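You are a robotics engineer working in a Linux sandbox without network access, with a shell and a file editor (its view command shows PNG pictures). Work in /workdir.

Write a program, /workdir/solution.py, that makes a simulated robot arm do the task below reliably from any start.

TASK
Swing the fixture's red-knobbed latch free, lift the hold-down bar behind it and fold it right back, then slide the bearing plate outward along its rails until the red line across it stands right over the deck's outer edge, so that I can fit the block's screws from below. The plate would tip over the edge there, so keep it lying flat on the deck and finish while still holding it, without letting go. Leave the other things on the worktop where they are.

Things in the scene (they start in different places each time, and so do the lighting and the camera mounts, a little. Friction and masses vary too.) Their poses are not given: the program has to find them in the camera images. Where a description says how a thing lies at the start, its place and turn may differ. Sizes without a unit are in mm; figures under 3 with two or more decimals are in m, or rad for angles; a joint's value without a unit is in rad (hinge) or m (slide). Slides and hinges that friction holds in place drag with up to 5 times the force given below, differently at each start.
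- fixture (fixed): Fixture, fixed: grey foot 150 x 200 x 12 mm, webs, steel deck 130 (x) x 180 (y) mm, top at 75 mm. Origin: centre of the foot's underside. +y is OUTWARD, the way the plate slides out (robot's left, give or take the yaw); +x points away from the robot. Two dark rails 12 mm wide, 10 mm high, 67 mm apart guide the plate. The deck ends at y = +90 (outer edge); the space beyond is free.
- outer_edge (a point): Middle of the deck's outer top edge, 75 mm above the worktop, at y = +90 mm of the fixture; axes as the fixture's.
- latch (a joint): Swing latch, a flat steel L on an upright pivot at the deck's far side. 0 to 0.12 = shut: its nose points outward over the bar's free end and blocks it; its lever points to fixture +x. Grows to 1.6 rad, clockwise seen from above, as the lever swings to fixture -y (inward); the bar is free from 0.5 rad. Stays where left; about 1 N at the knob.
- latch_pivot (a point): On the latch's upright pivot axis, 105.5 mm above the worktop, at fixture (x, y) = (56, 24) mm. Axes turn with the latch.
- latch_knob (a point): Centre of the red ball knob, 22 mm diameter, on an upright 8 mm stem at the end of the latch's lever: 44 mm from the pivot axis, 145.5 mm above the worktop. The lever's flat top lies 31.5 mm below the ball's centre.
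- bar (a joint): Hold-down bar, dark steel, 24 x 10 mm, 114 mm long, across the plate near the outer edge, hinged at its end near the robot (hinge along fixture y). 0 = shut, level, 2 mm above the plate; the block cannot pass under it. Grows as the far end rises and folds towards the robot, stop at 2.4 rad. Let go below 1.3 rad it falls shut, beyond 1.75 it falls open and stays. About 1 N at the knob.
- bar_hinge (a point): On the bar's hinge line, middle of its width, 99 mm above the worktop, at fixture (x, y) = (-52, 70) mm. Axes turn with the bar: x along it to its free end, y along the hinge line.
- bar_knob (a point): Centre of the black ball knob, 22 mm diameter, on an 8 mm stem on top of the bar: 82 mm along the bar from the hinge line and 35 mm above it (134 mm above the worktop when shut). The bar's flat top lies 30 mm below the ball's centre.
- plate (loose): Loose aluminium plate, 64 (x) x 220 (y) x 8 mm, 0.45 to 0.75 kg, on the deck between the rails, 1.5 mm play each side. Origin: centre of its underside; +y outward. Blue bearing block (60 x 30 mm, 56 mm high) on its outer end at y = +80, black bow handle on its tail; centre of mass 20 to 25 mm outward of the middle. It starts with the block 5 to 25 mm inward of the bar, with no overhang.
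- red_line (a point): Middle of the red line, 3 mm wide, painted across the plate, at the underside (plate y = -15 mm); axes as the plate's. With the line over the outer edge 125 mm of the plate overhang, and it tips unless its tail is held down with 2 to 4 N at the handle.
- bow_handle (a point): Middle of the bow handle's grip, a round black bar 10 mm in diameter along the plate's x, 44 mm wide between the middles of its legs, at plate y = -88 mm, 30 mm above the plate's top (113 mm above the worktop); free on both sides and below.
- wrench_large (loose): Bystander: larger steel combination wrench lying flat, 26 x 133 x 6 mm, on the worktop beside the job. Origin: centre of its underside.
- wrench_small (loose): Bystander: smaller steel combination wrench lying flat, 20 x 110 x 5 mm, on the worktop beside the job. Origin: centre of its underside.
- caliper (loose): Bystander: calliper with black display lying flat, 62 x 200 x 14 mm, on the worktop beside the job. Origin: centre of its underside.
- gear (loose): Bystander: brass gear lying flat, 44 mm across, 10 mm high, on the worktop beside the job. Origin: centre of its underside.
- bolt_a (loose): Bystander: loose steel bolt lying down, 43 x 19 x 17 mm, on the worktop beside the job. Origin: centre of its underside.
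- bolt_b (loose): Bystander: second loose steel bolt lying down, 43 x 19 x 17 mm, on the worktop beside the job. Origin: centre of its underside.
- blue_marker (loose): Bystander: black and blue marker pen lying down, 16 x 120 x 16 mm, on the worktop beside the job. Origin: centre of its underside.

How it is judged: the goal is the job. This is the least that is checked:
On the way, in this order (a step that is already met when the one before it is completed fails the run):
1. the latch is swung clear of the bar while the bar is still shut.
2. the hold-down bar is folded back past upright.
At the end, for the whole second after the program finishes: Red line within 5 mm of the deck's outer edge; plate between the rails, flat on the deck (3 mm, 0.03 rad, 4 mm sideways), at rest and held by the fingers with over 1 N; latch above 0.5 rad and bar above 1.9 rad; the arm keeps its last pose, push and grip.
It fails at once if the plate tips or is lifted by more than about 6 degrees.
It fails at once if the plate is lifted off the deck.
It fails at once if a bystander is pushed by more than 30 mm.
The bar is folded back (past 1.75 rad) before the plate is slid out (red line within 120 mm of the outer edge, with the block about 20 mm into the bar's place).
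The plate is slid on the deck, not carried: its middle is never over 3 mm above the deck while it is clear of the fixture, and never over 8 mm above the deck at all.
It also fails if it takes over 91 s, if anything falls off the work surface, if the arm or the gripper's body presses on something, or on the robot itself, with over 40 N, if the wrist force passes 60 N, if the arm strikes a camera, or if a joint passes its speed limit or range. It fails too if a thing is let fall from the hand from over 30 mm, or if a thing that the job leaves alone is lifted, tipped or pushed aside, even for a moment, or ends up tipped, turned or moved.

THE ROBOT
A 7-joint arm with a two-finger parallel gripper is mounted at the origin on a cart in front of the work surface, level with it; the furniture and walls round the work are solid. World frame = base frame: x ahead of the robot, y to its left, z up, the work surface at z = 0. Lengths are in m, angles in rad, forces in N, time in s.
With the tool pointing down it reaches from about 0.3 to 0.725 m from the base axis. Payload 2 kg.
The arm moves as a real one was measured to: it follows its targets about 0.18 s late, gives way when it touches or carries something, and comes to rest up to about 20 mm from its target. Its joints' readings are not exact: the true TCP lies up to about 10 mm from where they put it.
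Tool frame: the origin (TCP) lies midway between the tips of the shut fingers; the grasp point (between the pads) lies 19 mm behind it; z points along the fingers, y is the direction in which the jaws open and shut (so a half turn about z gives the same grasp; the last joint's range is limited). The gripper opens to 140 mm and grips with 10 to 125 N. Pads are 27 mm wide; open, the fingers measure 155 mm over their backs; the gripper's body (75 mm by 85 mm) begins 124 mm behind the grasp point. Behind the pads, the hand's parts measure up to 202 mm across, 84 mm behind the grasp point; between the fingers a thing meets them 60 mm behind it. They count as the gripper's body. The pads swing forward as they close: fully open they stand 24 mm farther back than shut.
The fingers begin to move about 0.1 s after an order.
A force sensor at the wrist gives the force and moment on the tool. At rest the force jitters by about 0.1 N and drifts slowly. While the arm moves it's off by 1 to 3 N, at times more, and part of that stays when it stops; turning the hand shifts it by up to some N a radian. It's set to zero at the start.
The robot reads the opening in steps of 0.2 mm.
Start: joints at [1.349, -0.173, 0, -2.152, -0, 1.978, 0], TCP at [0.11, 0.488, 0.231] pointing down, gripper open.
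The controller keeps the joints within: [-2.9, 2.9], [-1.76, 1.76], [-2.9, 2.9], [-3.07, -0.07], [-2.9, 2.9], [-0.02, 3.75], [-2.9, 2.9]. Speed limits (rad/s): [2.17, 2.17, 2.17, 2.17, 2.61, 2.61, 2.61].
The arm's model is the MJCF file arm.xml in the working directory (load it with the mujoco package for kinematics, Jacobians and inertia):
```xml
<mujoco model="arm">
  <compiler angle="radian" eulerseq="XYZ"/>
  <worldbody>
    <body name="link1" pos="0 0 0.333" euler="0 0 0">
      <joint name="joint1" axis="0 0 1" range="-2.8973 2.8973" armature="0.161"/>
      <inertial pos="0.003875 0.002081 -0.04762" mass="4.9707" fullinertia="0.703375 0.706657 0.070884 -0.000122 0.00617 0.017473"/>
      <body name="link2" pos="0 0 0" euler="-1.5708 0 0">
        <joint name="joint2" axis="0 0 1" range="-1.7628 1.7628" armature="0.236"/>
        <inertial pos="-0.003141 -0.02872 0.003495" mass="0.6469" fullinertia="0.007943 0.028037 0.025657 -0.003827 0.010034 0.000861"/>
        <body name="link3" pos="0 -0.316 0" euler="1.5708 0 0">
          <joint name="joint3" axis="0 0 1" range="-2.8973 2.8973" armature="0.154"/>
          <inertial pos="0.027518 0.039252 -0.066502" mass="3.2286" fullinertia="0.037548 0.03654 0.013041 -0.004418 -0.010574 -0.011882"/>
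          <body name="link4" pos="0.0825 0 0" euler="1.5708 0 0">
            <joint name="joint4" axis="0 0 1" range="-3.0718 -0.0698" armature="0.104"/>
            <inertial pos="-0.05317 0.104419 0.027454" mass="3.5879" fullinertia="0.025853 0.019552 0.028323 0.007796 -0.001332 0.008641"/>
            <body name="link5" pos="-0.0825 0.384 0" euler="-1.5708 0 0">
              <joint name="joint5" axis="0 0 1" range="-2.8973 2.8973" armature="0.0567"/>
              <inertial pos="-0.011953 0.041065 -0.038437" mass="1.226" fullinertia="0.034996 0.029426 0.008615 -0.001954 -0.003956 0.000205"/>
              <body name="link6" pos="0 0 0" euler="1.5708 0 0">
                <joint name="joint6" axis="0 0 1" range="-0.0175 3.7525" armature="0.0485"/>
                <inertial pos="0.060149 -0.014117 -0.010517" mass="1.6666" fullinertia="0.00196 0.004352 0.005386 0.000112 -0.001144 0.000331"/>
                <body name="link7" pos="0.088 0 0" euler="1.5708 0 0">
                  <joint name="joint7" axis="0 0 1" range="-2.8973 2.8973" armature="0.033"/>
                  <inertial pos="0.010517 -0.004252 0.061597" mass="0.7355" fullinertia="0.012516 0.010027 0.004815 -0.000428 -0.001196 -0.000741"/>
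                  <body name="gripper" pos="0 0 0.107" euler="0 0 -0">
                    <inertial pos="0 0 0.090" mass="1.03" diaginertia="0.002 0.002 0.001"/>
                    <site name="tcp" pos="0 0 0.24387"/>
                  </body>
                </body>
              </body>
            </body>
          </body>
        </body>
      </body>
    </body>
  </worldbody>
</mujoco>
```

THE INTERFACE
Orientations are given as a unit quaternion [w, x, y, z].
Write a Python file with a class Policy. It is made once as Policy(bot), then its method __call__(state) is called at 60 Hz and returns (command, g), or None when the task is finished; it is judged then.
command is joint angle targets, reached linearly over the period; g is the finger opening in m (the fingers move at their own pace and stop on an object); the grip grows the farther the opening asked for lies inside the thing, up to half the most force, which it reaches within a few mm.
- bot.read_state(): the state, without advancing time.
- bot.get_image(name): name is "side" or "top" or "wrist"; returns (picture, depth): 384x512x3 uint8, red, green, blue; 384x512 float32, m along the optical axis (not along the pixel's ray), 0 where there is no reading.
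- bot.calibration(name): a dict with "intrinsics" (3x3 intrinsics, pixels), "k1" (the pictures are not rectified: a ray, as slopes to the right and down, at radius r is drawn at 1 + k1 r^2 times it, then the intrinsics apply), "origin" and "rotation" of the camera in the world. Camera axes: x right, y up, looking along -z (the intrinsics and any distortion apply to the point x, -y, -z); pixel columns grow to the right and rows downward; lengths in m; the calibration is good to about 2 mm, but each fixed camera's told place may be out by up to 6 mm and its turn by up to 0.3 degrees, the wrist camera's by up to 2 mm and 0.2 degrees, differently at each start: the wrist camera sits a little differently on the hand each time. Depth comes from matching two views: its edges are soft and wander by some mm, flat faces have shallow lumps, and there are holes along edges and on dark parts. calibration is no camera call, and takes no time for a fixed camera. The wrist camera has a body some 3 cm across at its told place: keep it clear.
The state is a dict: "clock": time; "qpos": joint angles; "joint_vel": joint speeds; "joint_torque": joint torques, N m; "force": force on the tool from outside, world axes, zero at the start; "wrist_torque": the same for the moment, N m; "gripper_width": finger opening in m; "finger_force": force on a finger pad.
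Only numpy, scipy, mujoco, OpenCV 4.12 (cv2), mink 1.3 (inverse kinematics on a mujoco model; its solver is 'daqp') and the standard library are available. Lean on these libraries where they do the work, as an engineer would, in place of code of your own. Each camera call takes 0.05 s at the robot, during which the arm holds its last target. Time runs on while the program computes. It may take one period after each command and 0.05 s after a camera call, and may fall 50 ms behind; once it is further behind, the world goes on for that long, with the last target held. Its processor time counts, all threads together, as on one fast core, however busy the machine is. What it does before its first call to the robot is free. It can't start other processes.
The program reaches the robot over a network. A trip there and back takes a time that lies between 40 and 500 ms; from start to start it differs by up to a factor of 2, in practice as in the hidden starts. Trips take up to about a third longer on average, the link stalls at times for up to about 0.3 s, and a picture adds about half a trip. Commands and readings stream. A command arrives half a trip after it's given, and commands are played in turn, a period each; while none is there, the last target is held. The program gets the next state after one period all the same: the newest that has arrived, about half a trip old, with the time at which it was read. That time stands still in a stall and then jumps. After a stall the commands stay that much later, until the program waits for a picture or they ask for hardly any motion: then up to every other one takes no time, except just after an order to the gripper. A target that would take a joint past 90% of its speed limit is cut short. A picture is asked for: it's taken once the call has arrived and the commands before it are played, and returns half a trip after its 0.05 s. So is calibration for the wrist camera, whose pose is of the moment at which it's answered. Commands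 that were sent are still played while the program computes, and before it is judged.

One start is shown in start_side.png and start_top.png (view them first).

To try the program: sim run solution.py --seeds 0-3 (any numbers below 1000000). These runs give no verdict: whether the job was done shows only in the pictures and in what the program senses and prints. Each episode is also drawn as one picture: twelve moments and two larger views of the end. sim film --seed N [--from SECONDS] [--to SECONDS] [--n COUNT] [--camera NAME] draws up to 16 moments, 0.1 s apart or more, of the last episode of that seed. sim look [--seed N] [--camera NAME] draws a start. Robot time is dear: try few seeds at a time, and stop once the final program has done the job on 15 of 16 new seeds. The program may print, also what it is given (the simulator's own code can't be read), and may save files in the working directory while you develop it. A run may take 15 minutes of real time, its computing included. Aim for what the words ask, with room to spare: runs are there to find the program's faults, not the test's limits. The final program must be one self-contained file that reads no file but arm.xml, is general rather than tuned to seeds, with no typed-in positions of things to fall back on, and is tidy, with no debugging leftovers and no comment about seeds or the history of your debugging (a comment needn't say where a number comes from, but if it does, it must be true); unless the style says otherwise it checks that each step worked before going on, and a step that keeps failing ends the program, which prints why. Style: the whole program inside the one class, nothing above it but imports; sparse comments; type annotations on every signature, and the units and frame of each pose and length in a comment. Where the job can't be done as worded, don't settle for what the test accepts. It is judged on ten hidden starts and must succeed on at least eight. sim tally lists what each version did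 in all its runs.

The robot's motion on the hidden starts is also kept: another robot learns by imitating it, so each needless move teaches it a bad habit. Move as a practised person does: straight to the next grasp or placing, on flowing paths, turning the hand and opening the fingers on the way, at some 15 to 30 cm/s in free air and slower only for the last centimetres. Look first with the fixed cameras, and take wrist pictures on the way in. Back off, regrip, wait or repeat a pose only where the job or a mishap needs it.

View /workdir/start_side.png

View /workdir/start_top.png

```bash
cd /workdir; ls -la; sim --help; nproc; python -c "import matplotlib; print(matplotlib.__version__)"
```

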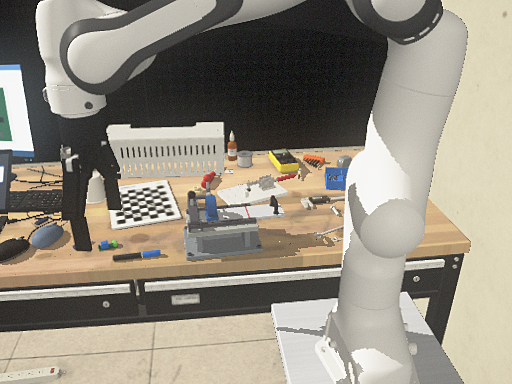

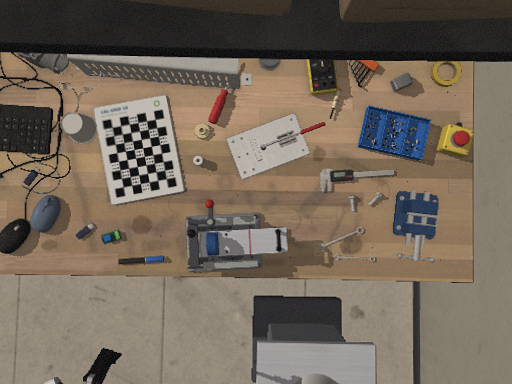

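```text
total 680
drwxr-xr-x  3 agent agent   4096 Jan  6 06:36 .
drwxr-xr-x 23 root  root    4096 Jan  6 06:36 ..
-rw-r--r--  1 agent agent   2534 Jan  1  1970 arm.xml
drwxr-xr-x  2 agent agent   4096 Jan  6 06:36 pics
-rw-r--r--  1 agent agent 348749 Jan  1  1970 start_side.png
-rw-r--r--  1 agent agent 326581 Jan  1  1970 start_top.png
usage: sim [-h] {run,look,film,tally} ...

positional arguments:
  {run,look,film,tally}

options:
  -h, --help            show this help message and exit
4
Traceback (most recent call last):
  File "<string>", line 1, in <module>
    import matplotlib; print(matplotlib.__version__)
    ^^^^^^^^^^^^^^^^^
ModuleNotFoundError: No module named 'matplotlib'
```

```bash
cd /workdir; for c in run look film tally; do sim $c --help; done; ls pics; python --version
mkdir -p dev; cat > dev/grab.py <<'E'
import numpy as np, pickle, time
class Policy:
    def __init__(self, bot):
        self.bot=bot
        d={}
        print(bot.read_state())
        for n in ['top','side','wrist']:
            t=bot.read_state()['clock']
            d[n]=(bot.get_image(n),bot.calibration(n))
            print(n,d[n][1],t,bot.read_state()['clock'])
        d['state']=bot.read_state()
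        pickle.dump(d,open('/workdir/dev/g_%d.pkl'%int(time.time()*1000),'wb'))
    def __call__(self,s):
        return None
E
sim run dev/grab.py --seeds 0-3; ls dev pics
```

```text
usage: sim run [-h] [--seeds SEEDS] [--film] program

positional arguments:
  program

options:
  -h, --help     show this help message and exit
  --seeds SEEDS
  --film
usage: sim look [-h] [--seed SEED] [--camera CAMERA]

options:
  -h, --help       show this help message and exit
  --seed SEED
  --camera CAMERA
usage: sim film [-h] [--seed SEED] [--from START] [--to STOP] [--n N]
                [--camera CAMERA]

options:
  -h, --help       show this help message and exit
  --seed SEED
  --from START
  --to STOP
  --n N
  --camera CAMERA
usage: sim tally [-h] [program]

positional arguments:
  program

options:
  -h, --help  show this help message and exit
Python 3.13.15
seed 0: ran (2.02 s)
  peaks (forces smoothed over 0.04 s; joint_speed as a share of its limit): {'wrist_N': 0.04, 'joint_speed': 0.0}
  printed:
    {'clock': 0.0, 'qpos': array([ 1.34899781e+00, -1.70236186e-01,  3.72780005e-06, -2.15118475e+00,
           -1.02735264e-07,  1.97839762e+00,  3.84442856e-06]), 'joint_vel': array([-0.0022455 , -0.00094997, -0.00195535,  0.00014703,  0.00103977,
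            0.00330147,  0.00031585]), 'joint_torque': array([-8.41709319e-03, -2.61415342e+01, -1.58507793e-01,  2.40650952e+01,
            6.49376152e-01,  2.61348546e+00, -1.45785155e-02]), 'force': array([0., 0., 0.]), 'wrist_torque': array([-0.00275461, -0.00178178, -0.00414337]), 'finger_force': 0.0, 'gripper_width': 0.139941}
    top {'intrinsics': array([[517.89527666,   0.        , 259.90629602],
           [  0.        , 517.89527666, 197.66908568],
           [  0.        ,   0.        ,   1.        ]]), 'k1': 0.060556506477470726, 'origin': array([0.4869426 , 0.18097381, 1.4225893 ]), 'rotation': array([ 0.7078587 ,  0.01679027, -0.01775201, -0.70593131])} 0.0 0.15
    side {'intrinsics': array([[465.22998039,   0.        , 251.70110103],
           [  0.        , 465.22998039, 186.71930079],
           [  0.        ,   0.        ,   1.        ]]), 'k1': -0.07932276015161889, 'origin': array([-0.68241236,  0.30078447,  0.675526  ]), 'rotation': array([-0.55143729, -0.35991034,  0.39943269,  0.63783618])} 0.15 0.3667
    wrist {'intrinsics': array([[341.64879999,   0.        , 256.212061  ],
           [  0.        , 341.64879999, 187.16984821],
           [  0.        ,   0.        ,   1.        ]]), 'k1': -0.09576181185191872, 'origin': array([0.07738321, 0.41837083, 0.45448885]), 'rotation': array([ 0.10985445, -0.01186471, -0.11221395,  0.98752178])} 0.3667 0.6833
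seed 1: ran (2.37 s)
  peaks (forces smoothed over 0.04 s; joint_speed as a share of its limit): {'wrist_N': 0.04, 'joint_speed': 0.0}
  printed:
    {'clock': 0.0, 'qpos': array([ 1.34900017e+00, -1.70234026e-01,  4.42213658e-07, -2.15118709e+00,
            5.62792626e-07,  1.97840385e+00, -8.12285448e-07]), 'joint_vel': array([-0.00193435, -0.00015976,  0.00210421,  0.00198778,  0.00130686,
            0.00168635,  0.00092545]), 'joint_torque': array([-7.04863108e-03, -2.61313515e+01, -1.53612618e-01,  2.40772165e+01,
            6.58446734e-01,  2.61739631e+00, -1.47379486e-02]), 'force': array([0., 0., 0.]), 'wrist_torque': array([ 0.00408872, -0.00935479,  0.00276771]), 'finger_force': 0.0, 'gripper_width': 0.139941}
    top {'intrinsics': array([[517.89527666,   0.        , 259.90629602],
           [  0.        , 517.89527666, 197.66908568],
           [  0.        ,   0.        ,   1.        ]]), 'k1': 0.060556506477470726, 'origin': array([0.48671883, 0.17028322, 1.41810555]), 'rotation': array([-0.70021514, -0.00637913,  0.01082426,  0.71382133])} 0.0 0.2
    side {'intrinsics': array([[465.22998039,   0.        , 251.70110103],
           [  0.        , 465.22998039, 186.71930079],
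           [  0.        ,   0.        ,   1.        ]]), 'k1': -0.07932276015161889, 'origin': array([-0.66483006,  0.30577608,  0.69872856]), 'rotation': array([-0.55573616, -0.34683479,  0.39521971,  0.64394435])} 0.2 0.5083
    wrist {'intrinsics': array([[341.64879999,   0.        , 256.212061  ],
           [  0.        , 341.64879999, 187.16984821],
           [  0.        ,   0.        ,   1.        ]]), 'k1': -0.09576181185191872, 'origin': array([0.07738203, 0.41837119, 0.45448791]), 'rotation': array([ 0.10985438, -0.01186469, -0.11221395,  0.98752178])} 0.5083 0.9917
seed 2: ran (2.17 s)
  peaks (forces smoothed over 0.04 s; joint_speed as a share of its limit): {'wrist_N': 0.04, 'joint_speed': 0.0}
  printed:
    {'clock': 0.0, 'qpos': array([ 1.34900334e+00, -1.70233946e-01,  1.95746757e-06, -2.15118497e+00,
           -2.00042817e-06,  1.97840574e+00,  7.57816526e-07]), 'joint_vel': array([ 0.00120869,  0.0006892 ,  0.001082  , -0.00140419,  0.00104419,
            0.00060066,  0.00026772]), 'joint_torque': array([-8.60079224e-03, -2.61406981e+01, -1.68831405e-01,  2.40649842e+01,
            6.52165800e-01,  2.61417654e+00, -2.55926698e-02]), 'force': array([0., 0., 0.]), 'wrist_torque': array([ 0.00102973,  0.00537216, -0.00292588]), 'finger_force': 0.0, 'gripper_width': 0.139941}
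    top {'intrinsics': array([[517.89527666,   0.        , 259.90629602],
           [  0.        , 517.89527666, 197.66908568],
           [  0.        ,   0.        ,   1.        ]]), 'k1': 0.060556506477470726, 'origin': array([0.47299075, 0.16275865, 1.44697452]), 'rotation': array([-0.69639472, -0.01774859,  0.0152046 ,  0.71727833])} 0.0 0.2333
    side {'intrinsics': array([[465.22998039,   0.        , 251.70110103],
           [  0.        , 465.22998039, 186.71930079],
           [  0.        ,   0.        ,   1.        ]]), 'k1': -0.07932276015161889, 'origin': array([-0.65975099,  0.30072342,  0.69381564]), 'rotation': array([-0.55769761, -0.36521802,  0.39368797,  0.63292887])} 0.2333 0.4583
    wrist {'intrinsics': array([[341.64879999,   0.        , 256.212061  ],
           [  0.        , 341.64879999, 187.16984821],
           [  0.        ,   0.        ,   1.        ]]), 'k1': -0.09576181185191872, 'origin': array([0.07737937, 0.41837014, 0.45448732]), 'rotation': array([ 0.10985436, -0.0118647 , -0.1122139 ,  0.98752179])} 0.4583 0.8083
seed 3: ran (2.06 s)
  peaks (forces smoothed over 0.04 s; joint_speed as a share of its limit): {'wrist_N': 0.04, 'joint_speed': 0.0}
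  printed:
    {'clock': 0.0, 'qpos': array([ 1.34900106e+00, -1.70234370e-01, -3.95644679e-07, -2.15118523e+00,
            3.73365597e-06,  1.97840261e+00,  1.50071567e-06]), 'joint_vel': array([ 9.80178282e-05,  1.10914397e-03, -6.13054440e-04, -9.08778280e-04,
            1.33202961e-05, -1.22341851e-03, -9.76192459e-06]), 'joint_torque': array([ 1.73725957e-03, -2.61363497e+01, -1.63515152e-01,  2.40556848e+01,
            6.51901069e-01,  2.62008681e+00, -1.26127843e-02]), 'force': array([0., 0., 0.]), 'wrist_torque': array([-0.00272122, -0.00378298, -0.00578484]), 'finger_force': 0.0, 'gripper_width': 0.139941}
    top {'intrinsics': array([[517.89527666,   0.        , 259.90629602],
           [  0.        , 517.89527666, 197.66908568],
           [  0.        ,   0.        ,   1.        ]]), 'k1': 0.060556506477470726, 'origin': array([0.48824106, 0.16233253, 1.44189142]), 'rotation': array([-0.70255666, -0.01233184,  0.01042314,  0.7114446 ])} 0.0 0.1583
    side {'intrinsics': array([[465.22998039,   0.        , 251.70110103],
           [  0.        , 465.22998039, 186.71930079],
           [  0.        ,   0.        ,   1.        ]]), 'k1': -0.07932276015161889, 'origin': array([-0.68279838,  0.2982667 ,  0.69051214]), 'rotation': array([-0.57688846, -0.35061242,  0.40187334,  0.61868284])} 0.1583 0.3667
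    wrist {'intrinsics': array([[341.64879999,   0.        , 256.212061  ],
           [  0.        , 341.64879999, 187.16984821],
           [  0.        ,   0.        ,   1.        ]]), 'k1': -0.09576181185191872, 'origin': array([0.07738198, 0.41837088, 0.45448828]), 'rotation': array([ 0.10985428, -0.01186469, -0.11221404,  0.98752178])} 0.3667 0.7083
4 run
dev:
g_1799217416938.pkl
g_1799217416981.pkl
g_1799217417045.pkl
g_1799217417602.pkl
grab.py

pics:
```

```bash
cd /workdir; cat > dev/v.py <<'E'
import pickle,glob,cv2,numpy as np
fs=sorted(glob.glob('dev/g_*.pkl'))
rows=[];rows2=[]
for f in fs:
    d=pickle.load(open(f,'rb'))
    (im,dp),c=d['top']
    cr=im[170:310,150:340]; dd=dp[170:310,150:340]
    h=np.clip((c['origin'][2]-dd)/0.16,0,1)*255; h[dd==0]=0
    hc=cv2.applyColorMap(h.astype(np.uint8),cv2.COLORMAP_TURBO); hc[dd==0]=0
    rows.append(np.hstack([cv2.resize(cr[...,::-1],None,fx=4,fy=4,interpolation=cv2.INTER_CUBIC),cv2.resize(hc,None,fx=4,fy=4,interpolation=cv2.INTER_NEAREST)]))
    rows2.append(np.hstack([d['side'][0][0][...,::-1],d['wrist'][0][0][...,::-1],im[...,::-1]]))
cv2.imwrite('dev/a.png',np.vstack(rows));cv2.imwrite('dev/b.png',np.vstack(rows2))
E
python dev/v.py
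```

View /workdir/dev/a.png

View /workdir/dev/b.png

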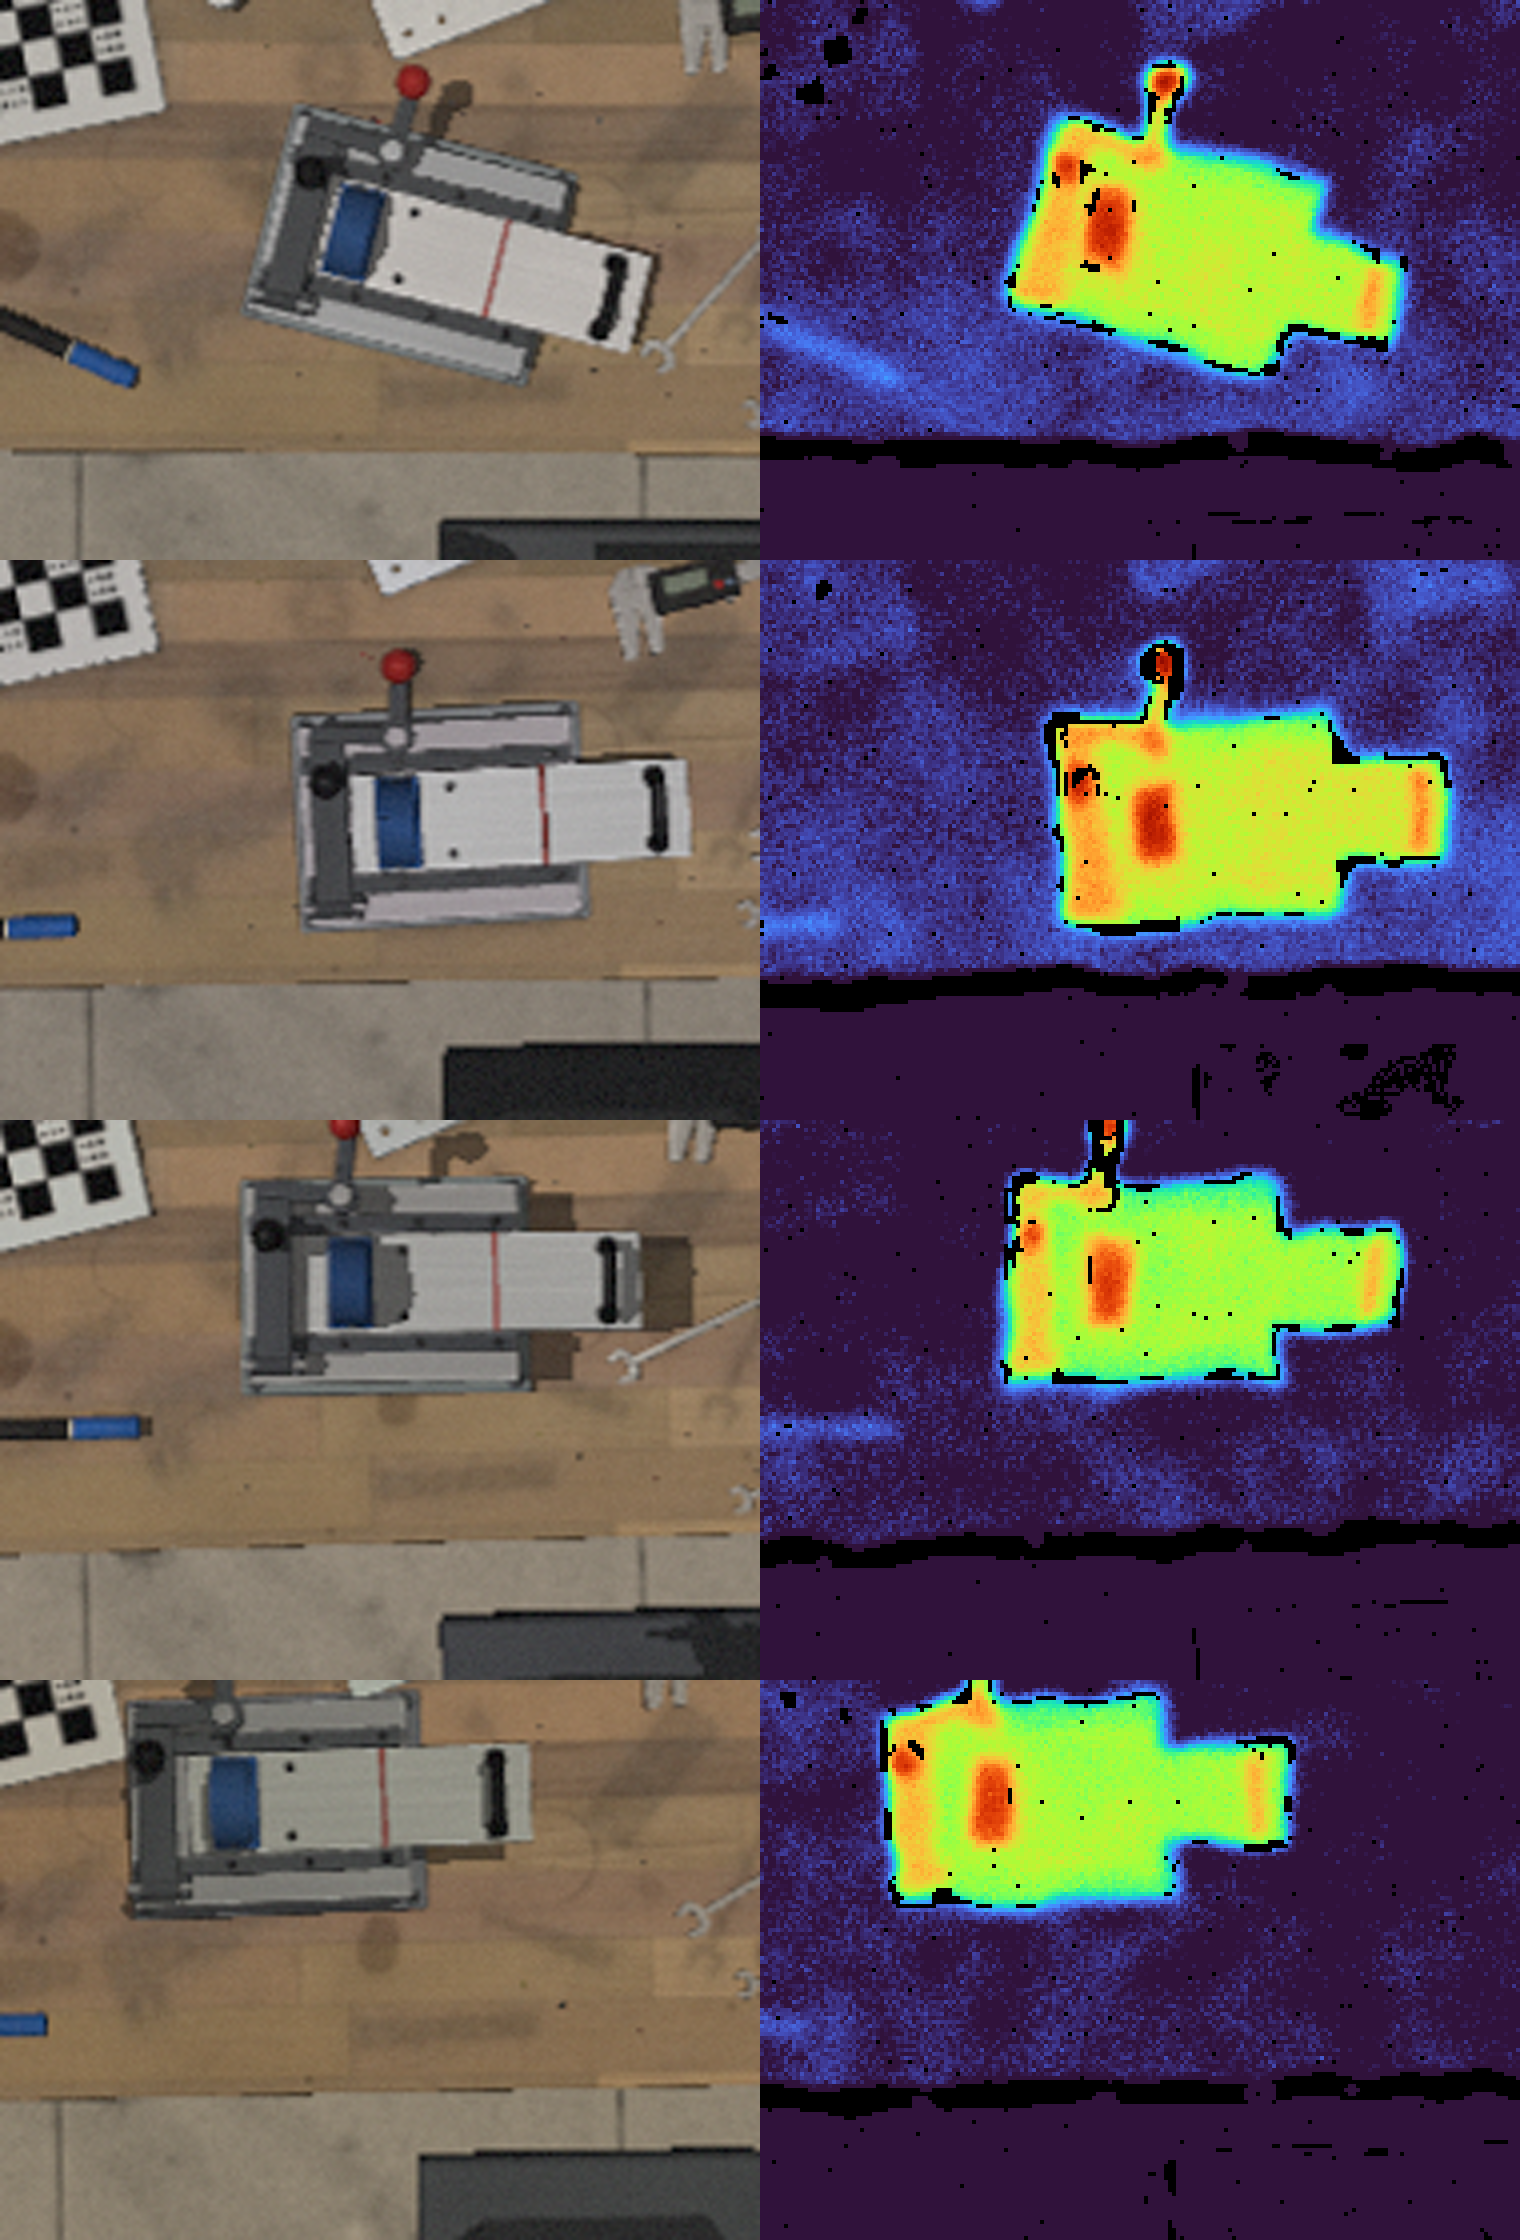

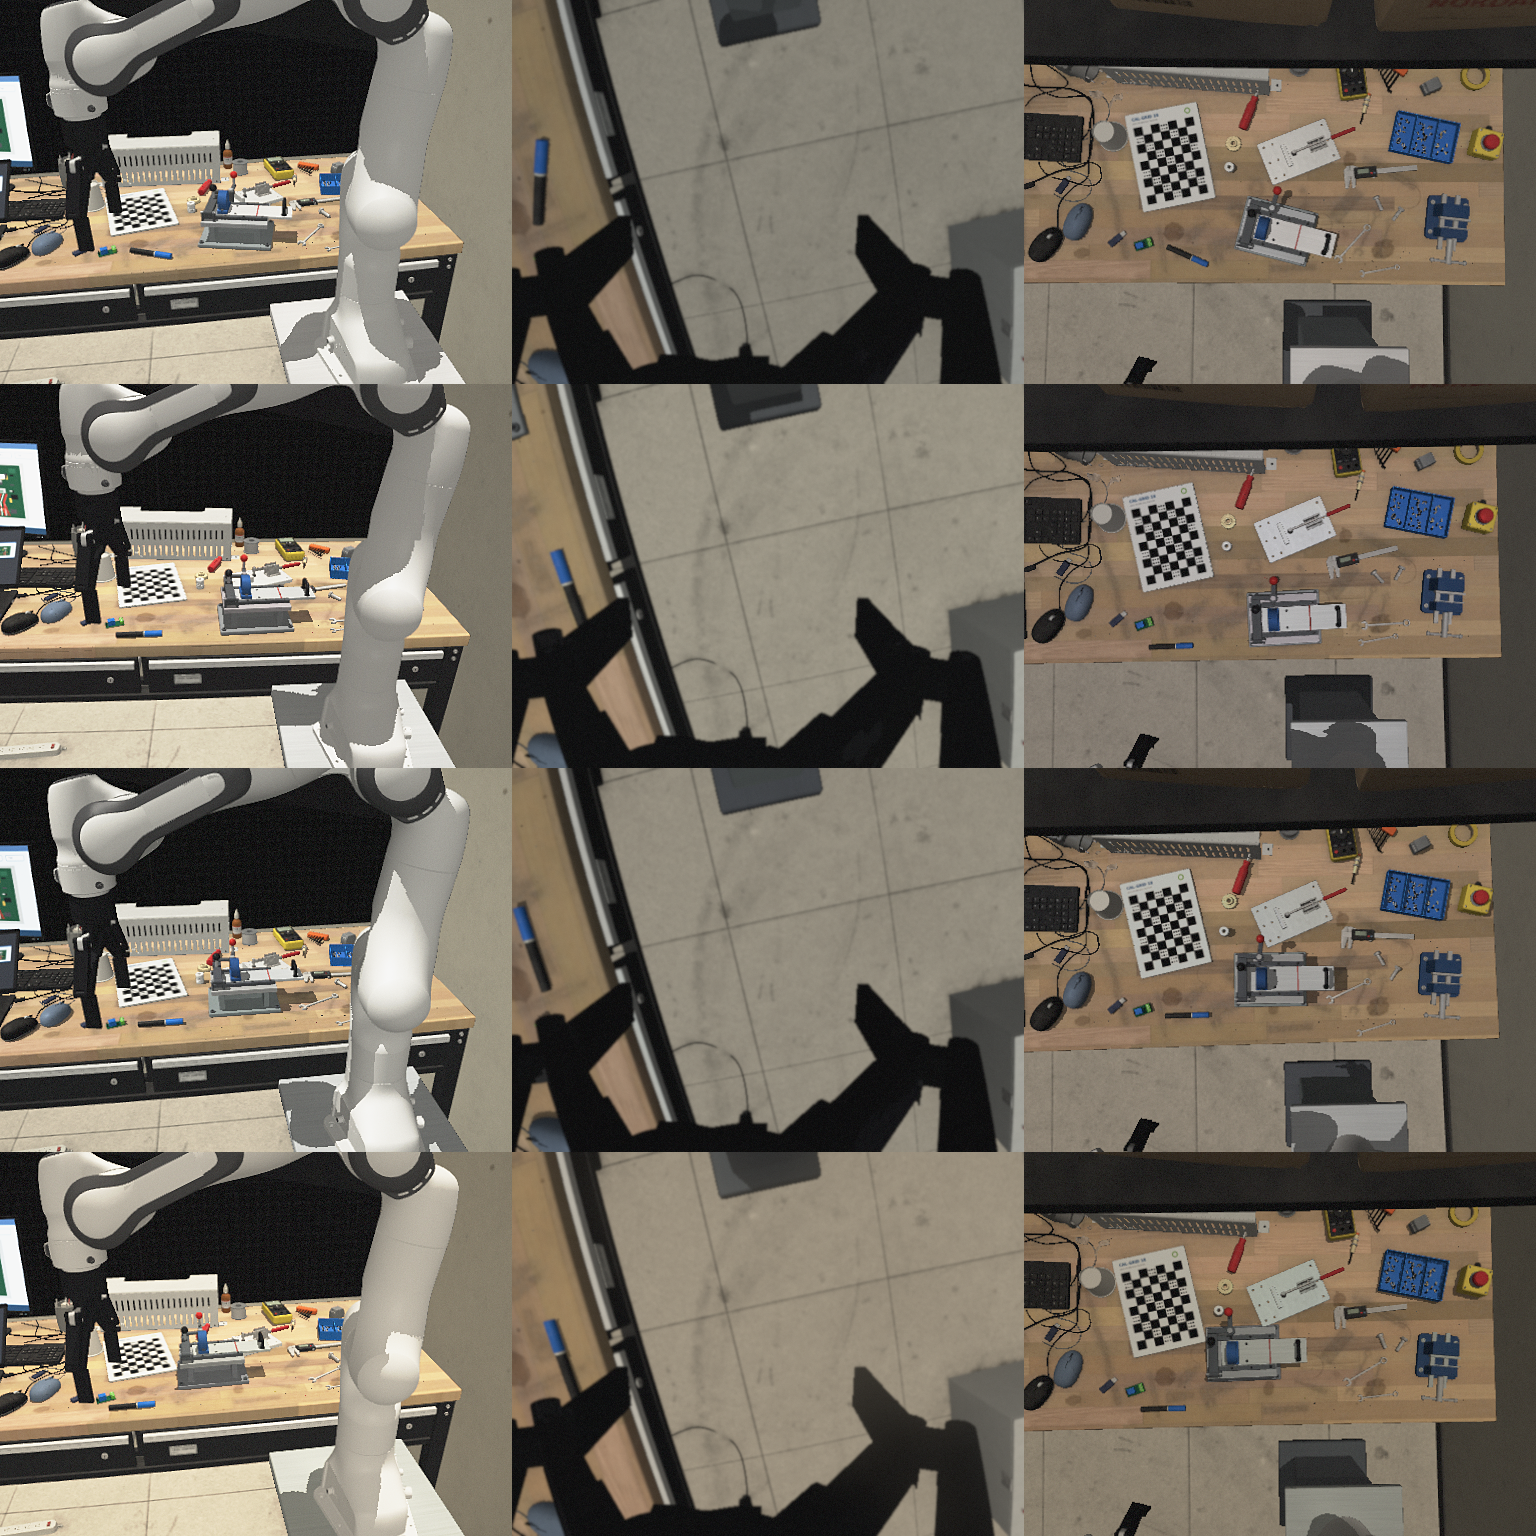

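```bash
cd /workdir; cat > dev/common.py <<'E'
import numpy as np, cv2, mujoco
from scipy.spatial.transform import Rotation as Rot
M=mujoco.MjModel.from_xml_path('/workdir/arm.xml'); D=mujoco.MjData(M)
def fk(q):
    D.qpos[:]=q; mujoco.mj_kinematics(M,D); mujoco.mj_comPos(M,D)
    return D.site_xpos[0].copy(), D.site_xmat[0].reshape(3,3).copy()
def jac(q):
    fk(q); J=np.zeros((6,7)); mujoco.mj_jacSite(M,D,J[:3],J[3:],0); return J
def camR(c): return Rot.from_quat(c['rotation'],scalar_first=True).as_matrix()@np.diag([1,-1,-1.])
def rays(c,uv):
    n=cv2.undistortPoints(np.asarray(uv,float).reshape(-1,1,2),c['intrinsics'],np.array([c['k1'],0,0,0]))[:,0]
    return np.c_[n,np.ones(len(n))]@camR(c).T
def cloud(c,dp):
    v,u=np.mgrid[:384,:512]
    return (c['origin']+rays(c,np.c_[u.ravel(),v.ravel()])*dp.reshape(-1,1)).reshape(384,512,3)
E
cat > dev/t.py <<'E'
import pickle,glob
from common import *
np.set_printoptions(precision=4,suppress=True)
for f in sorted(glob.glob('g_*.pkl')):
    d=pickle.load(open(f,'rb'))
    (im,dp),c=d['top']; P=cloud(c,dp); im=im.astype(float)
    hi=(P[...,2]>.05)&(P[...,2]<.2)&(dp>0)
    r,g,b=im.transpose(2,0,1)
    for nm,m in [('red',(r>1.6*g+10)&(r>1.6*b+10)),('blue',(b>1.5*r+10)&(b>1.2*g))]:
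        n,l,st,ce=cv2.connectedComponentsWithStats(m.astype(np.uint8))
        for i in range(1,n):
            k=(l==i)&hi
            if k.sum()>2: print(nm,st[i,4],k.sum(),np.median(P[k],0),np.median(im[l==i],0))
    p,R=fk(d['state']['qpos']); c=d['wrist'][1]
    print(R.T@(c['origin']-p), (R.T@camR(c)).ravel())
E
cd dev; python t.py
```

```text
red 66 4 [ 0.8871 -0.1309  0.0622] [153.  73.  43.]
red 186 186 [ 0.7007 -0.3578  0.0762] [136.  40.  41.]
red 57 42 [0.5705 0.1991 0.1343] [125.  36.  35.]
blue 1113 563 [ 0.5116 -0.2566  0.0766] [39. 54. 78.]
blue 230 217 [0.4745 0.2335 0.1259] [37.5 61.  96. ]
[-0.0754 -0.0165 -0.2244] [-0.0004  0.974   0.2267 -1.     -0.0001 -0.0013 -0.0012 -0.2267  0.974 ]
red 181 178 [ 0.6994 -0.3606  0.0805] [133.  40.  41.]
red 59 24 [0.5345 0.1892 0.1455] [116.  33.  31.]
red 7 7 [0.4624 0.1012 0.0925] [118.  64.  61.]
red 11 11 [0.4233 0.099  0.0871] [104.  39.  38.]
blue 1080 558 [ 0.5098 -0.2617  0.0839] [39. 55. 81.]
blue 37 7 [ 0.4815 -0.2563  0.0566] [39. 55. 81.]
blue 228 227 [0.4366 0.194  0.1284] [36. 58. 95.]
[-0.0754 -0.0165 -0.2244] [-0.0004  0.974   0.2267 -1.     -0.0001 -0.0013 -0.0012 -0.2267  0.974 ]
red 92 4 [ 0.8973 -0.1254  0.0594] [164.  76.  44.]
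red 184 183 [ 0.7039 -0.357   0.0743] [138.  41.  41.]
red 49 11 [0.6029 0.2226 0.1385] [119.  31.  30.]
blue 1103 531 [ 0.5122 -0.2575  0.0709] [38. 54. 78.]
blue 220 220 [0.5046 0.225  0.1235] [33. 52. 83.]
[-0.0754 -0.0165 -0.2244] [-0.0004  0.974   0.2267 -1.     -0.0001 -0.0013 -0.0012 -0.2267  0.974 ]
red 186 185 [ 0.6952 -0.3504  0.0685] [136.   39.   38.5]
red 59 49 [0.6163 0.2984 0.1194] [125.  35.  31.]
red 4 4 [0.5437 0.1997 0.0799] [122.5  66.   58. ]
red 3 3 [0.4958 0.1979 0.078 ] [125.  71.  65.]
blue 365 14 [ 0.4619 -0.2131  0.0577] [38. 53. 74.]
blue 408 328 [ 0.5154 -0.2539  0.074 ] [37. 53. 74.]
blue 245 241 [0.5123 0.2903 0.1246] [38. 60. 93.]
blue 214 172 [ 0.4569 -0.2506  0.0721] [38. 53. 73.]
[-0.0754 -0.0165 -0.2244] [-0.0004  0.974   0.2267 -1.     -0.0001 -0.0013 -0.0012 -0.2267  0.974 ]
```

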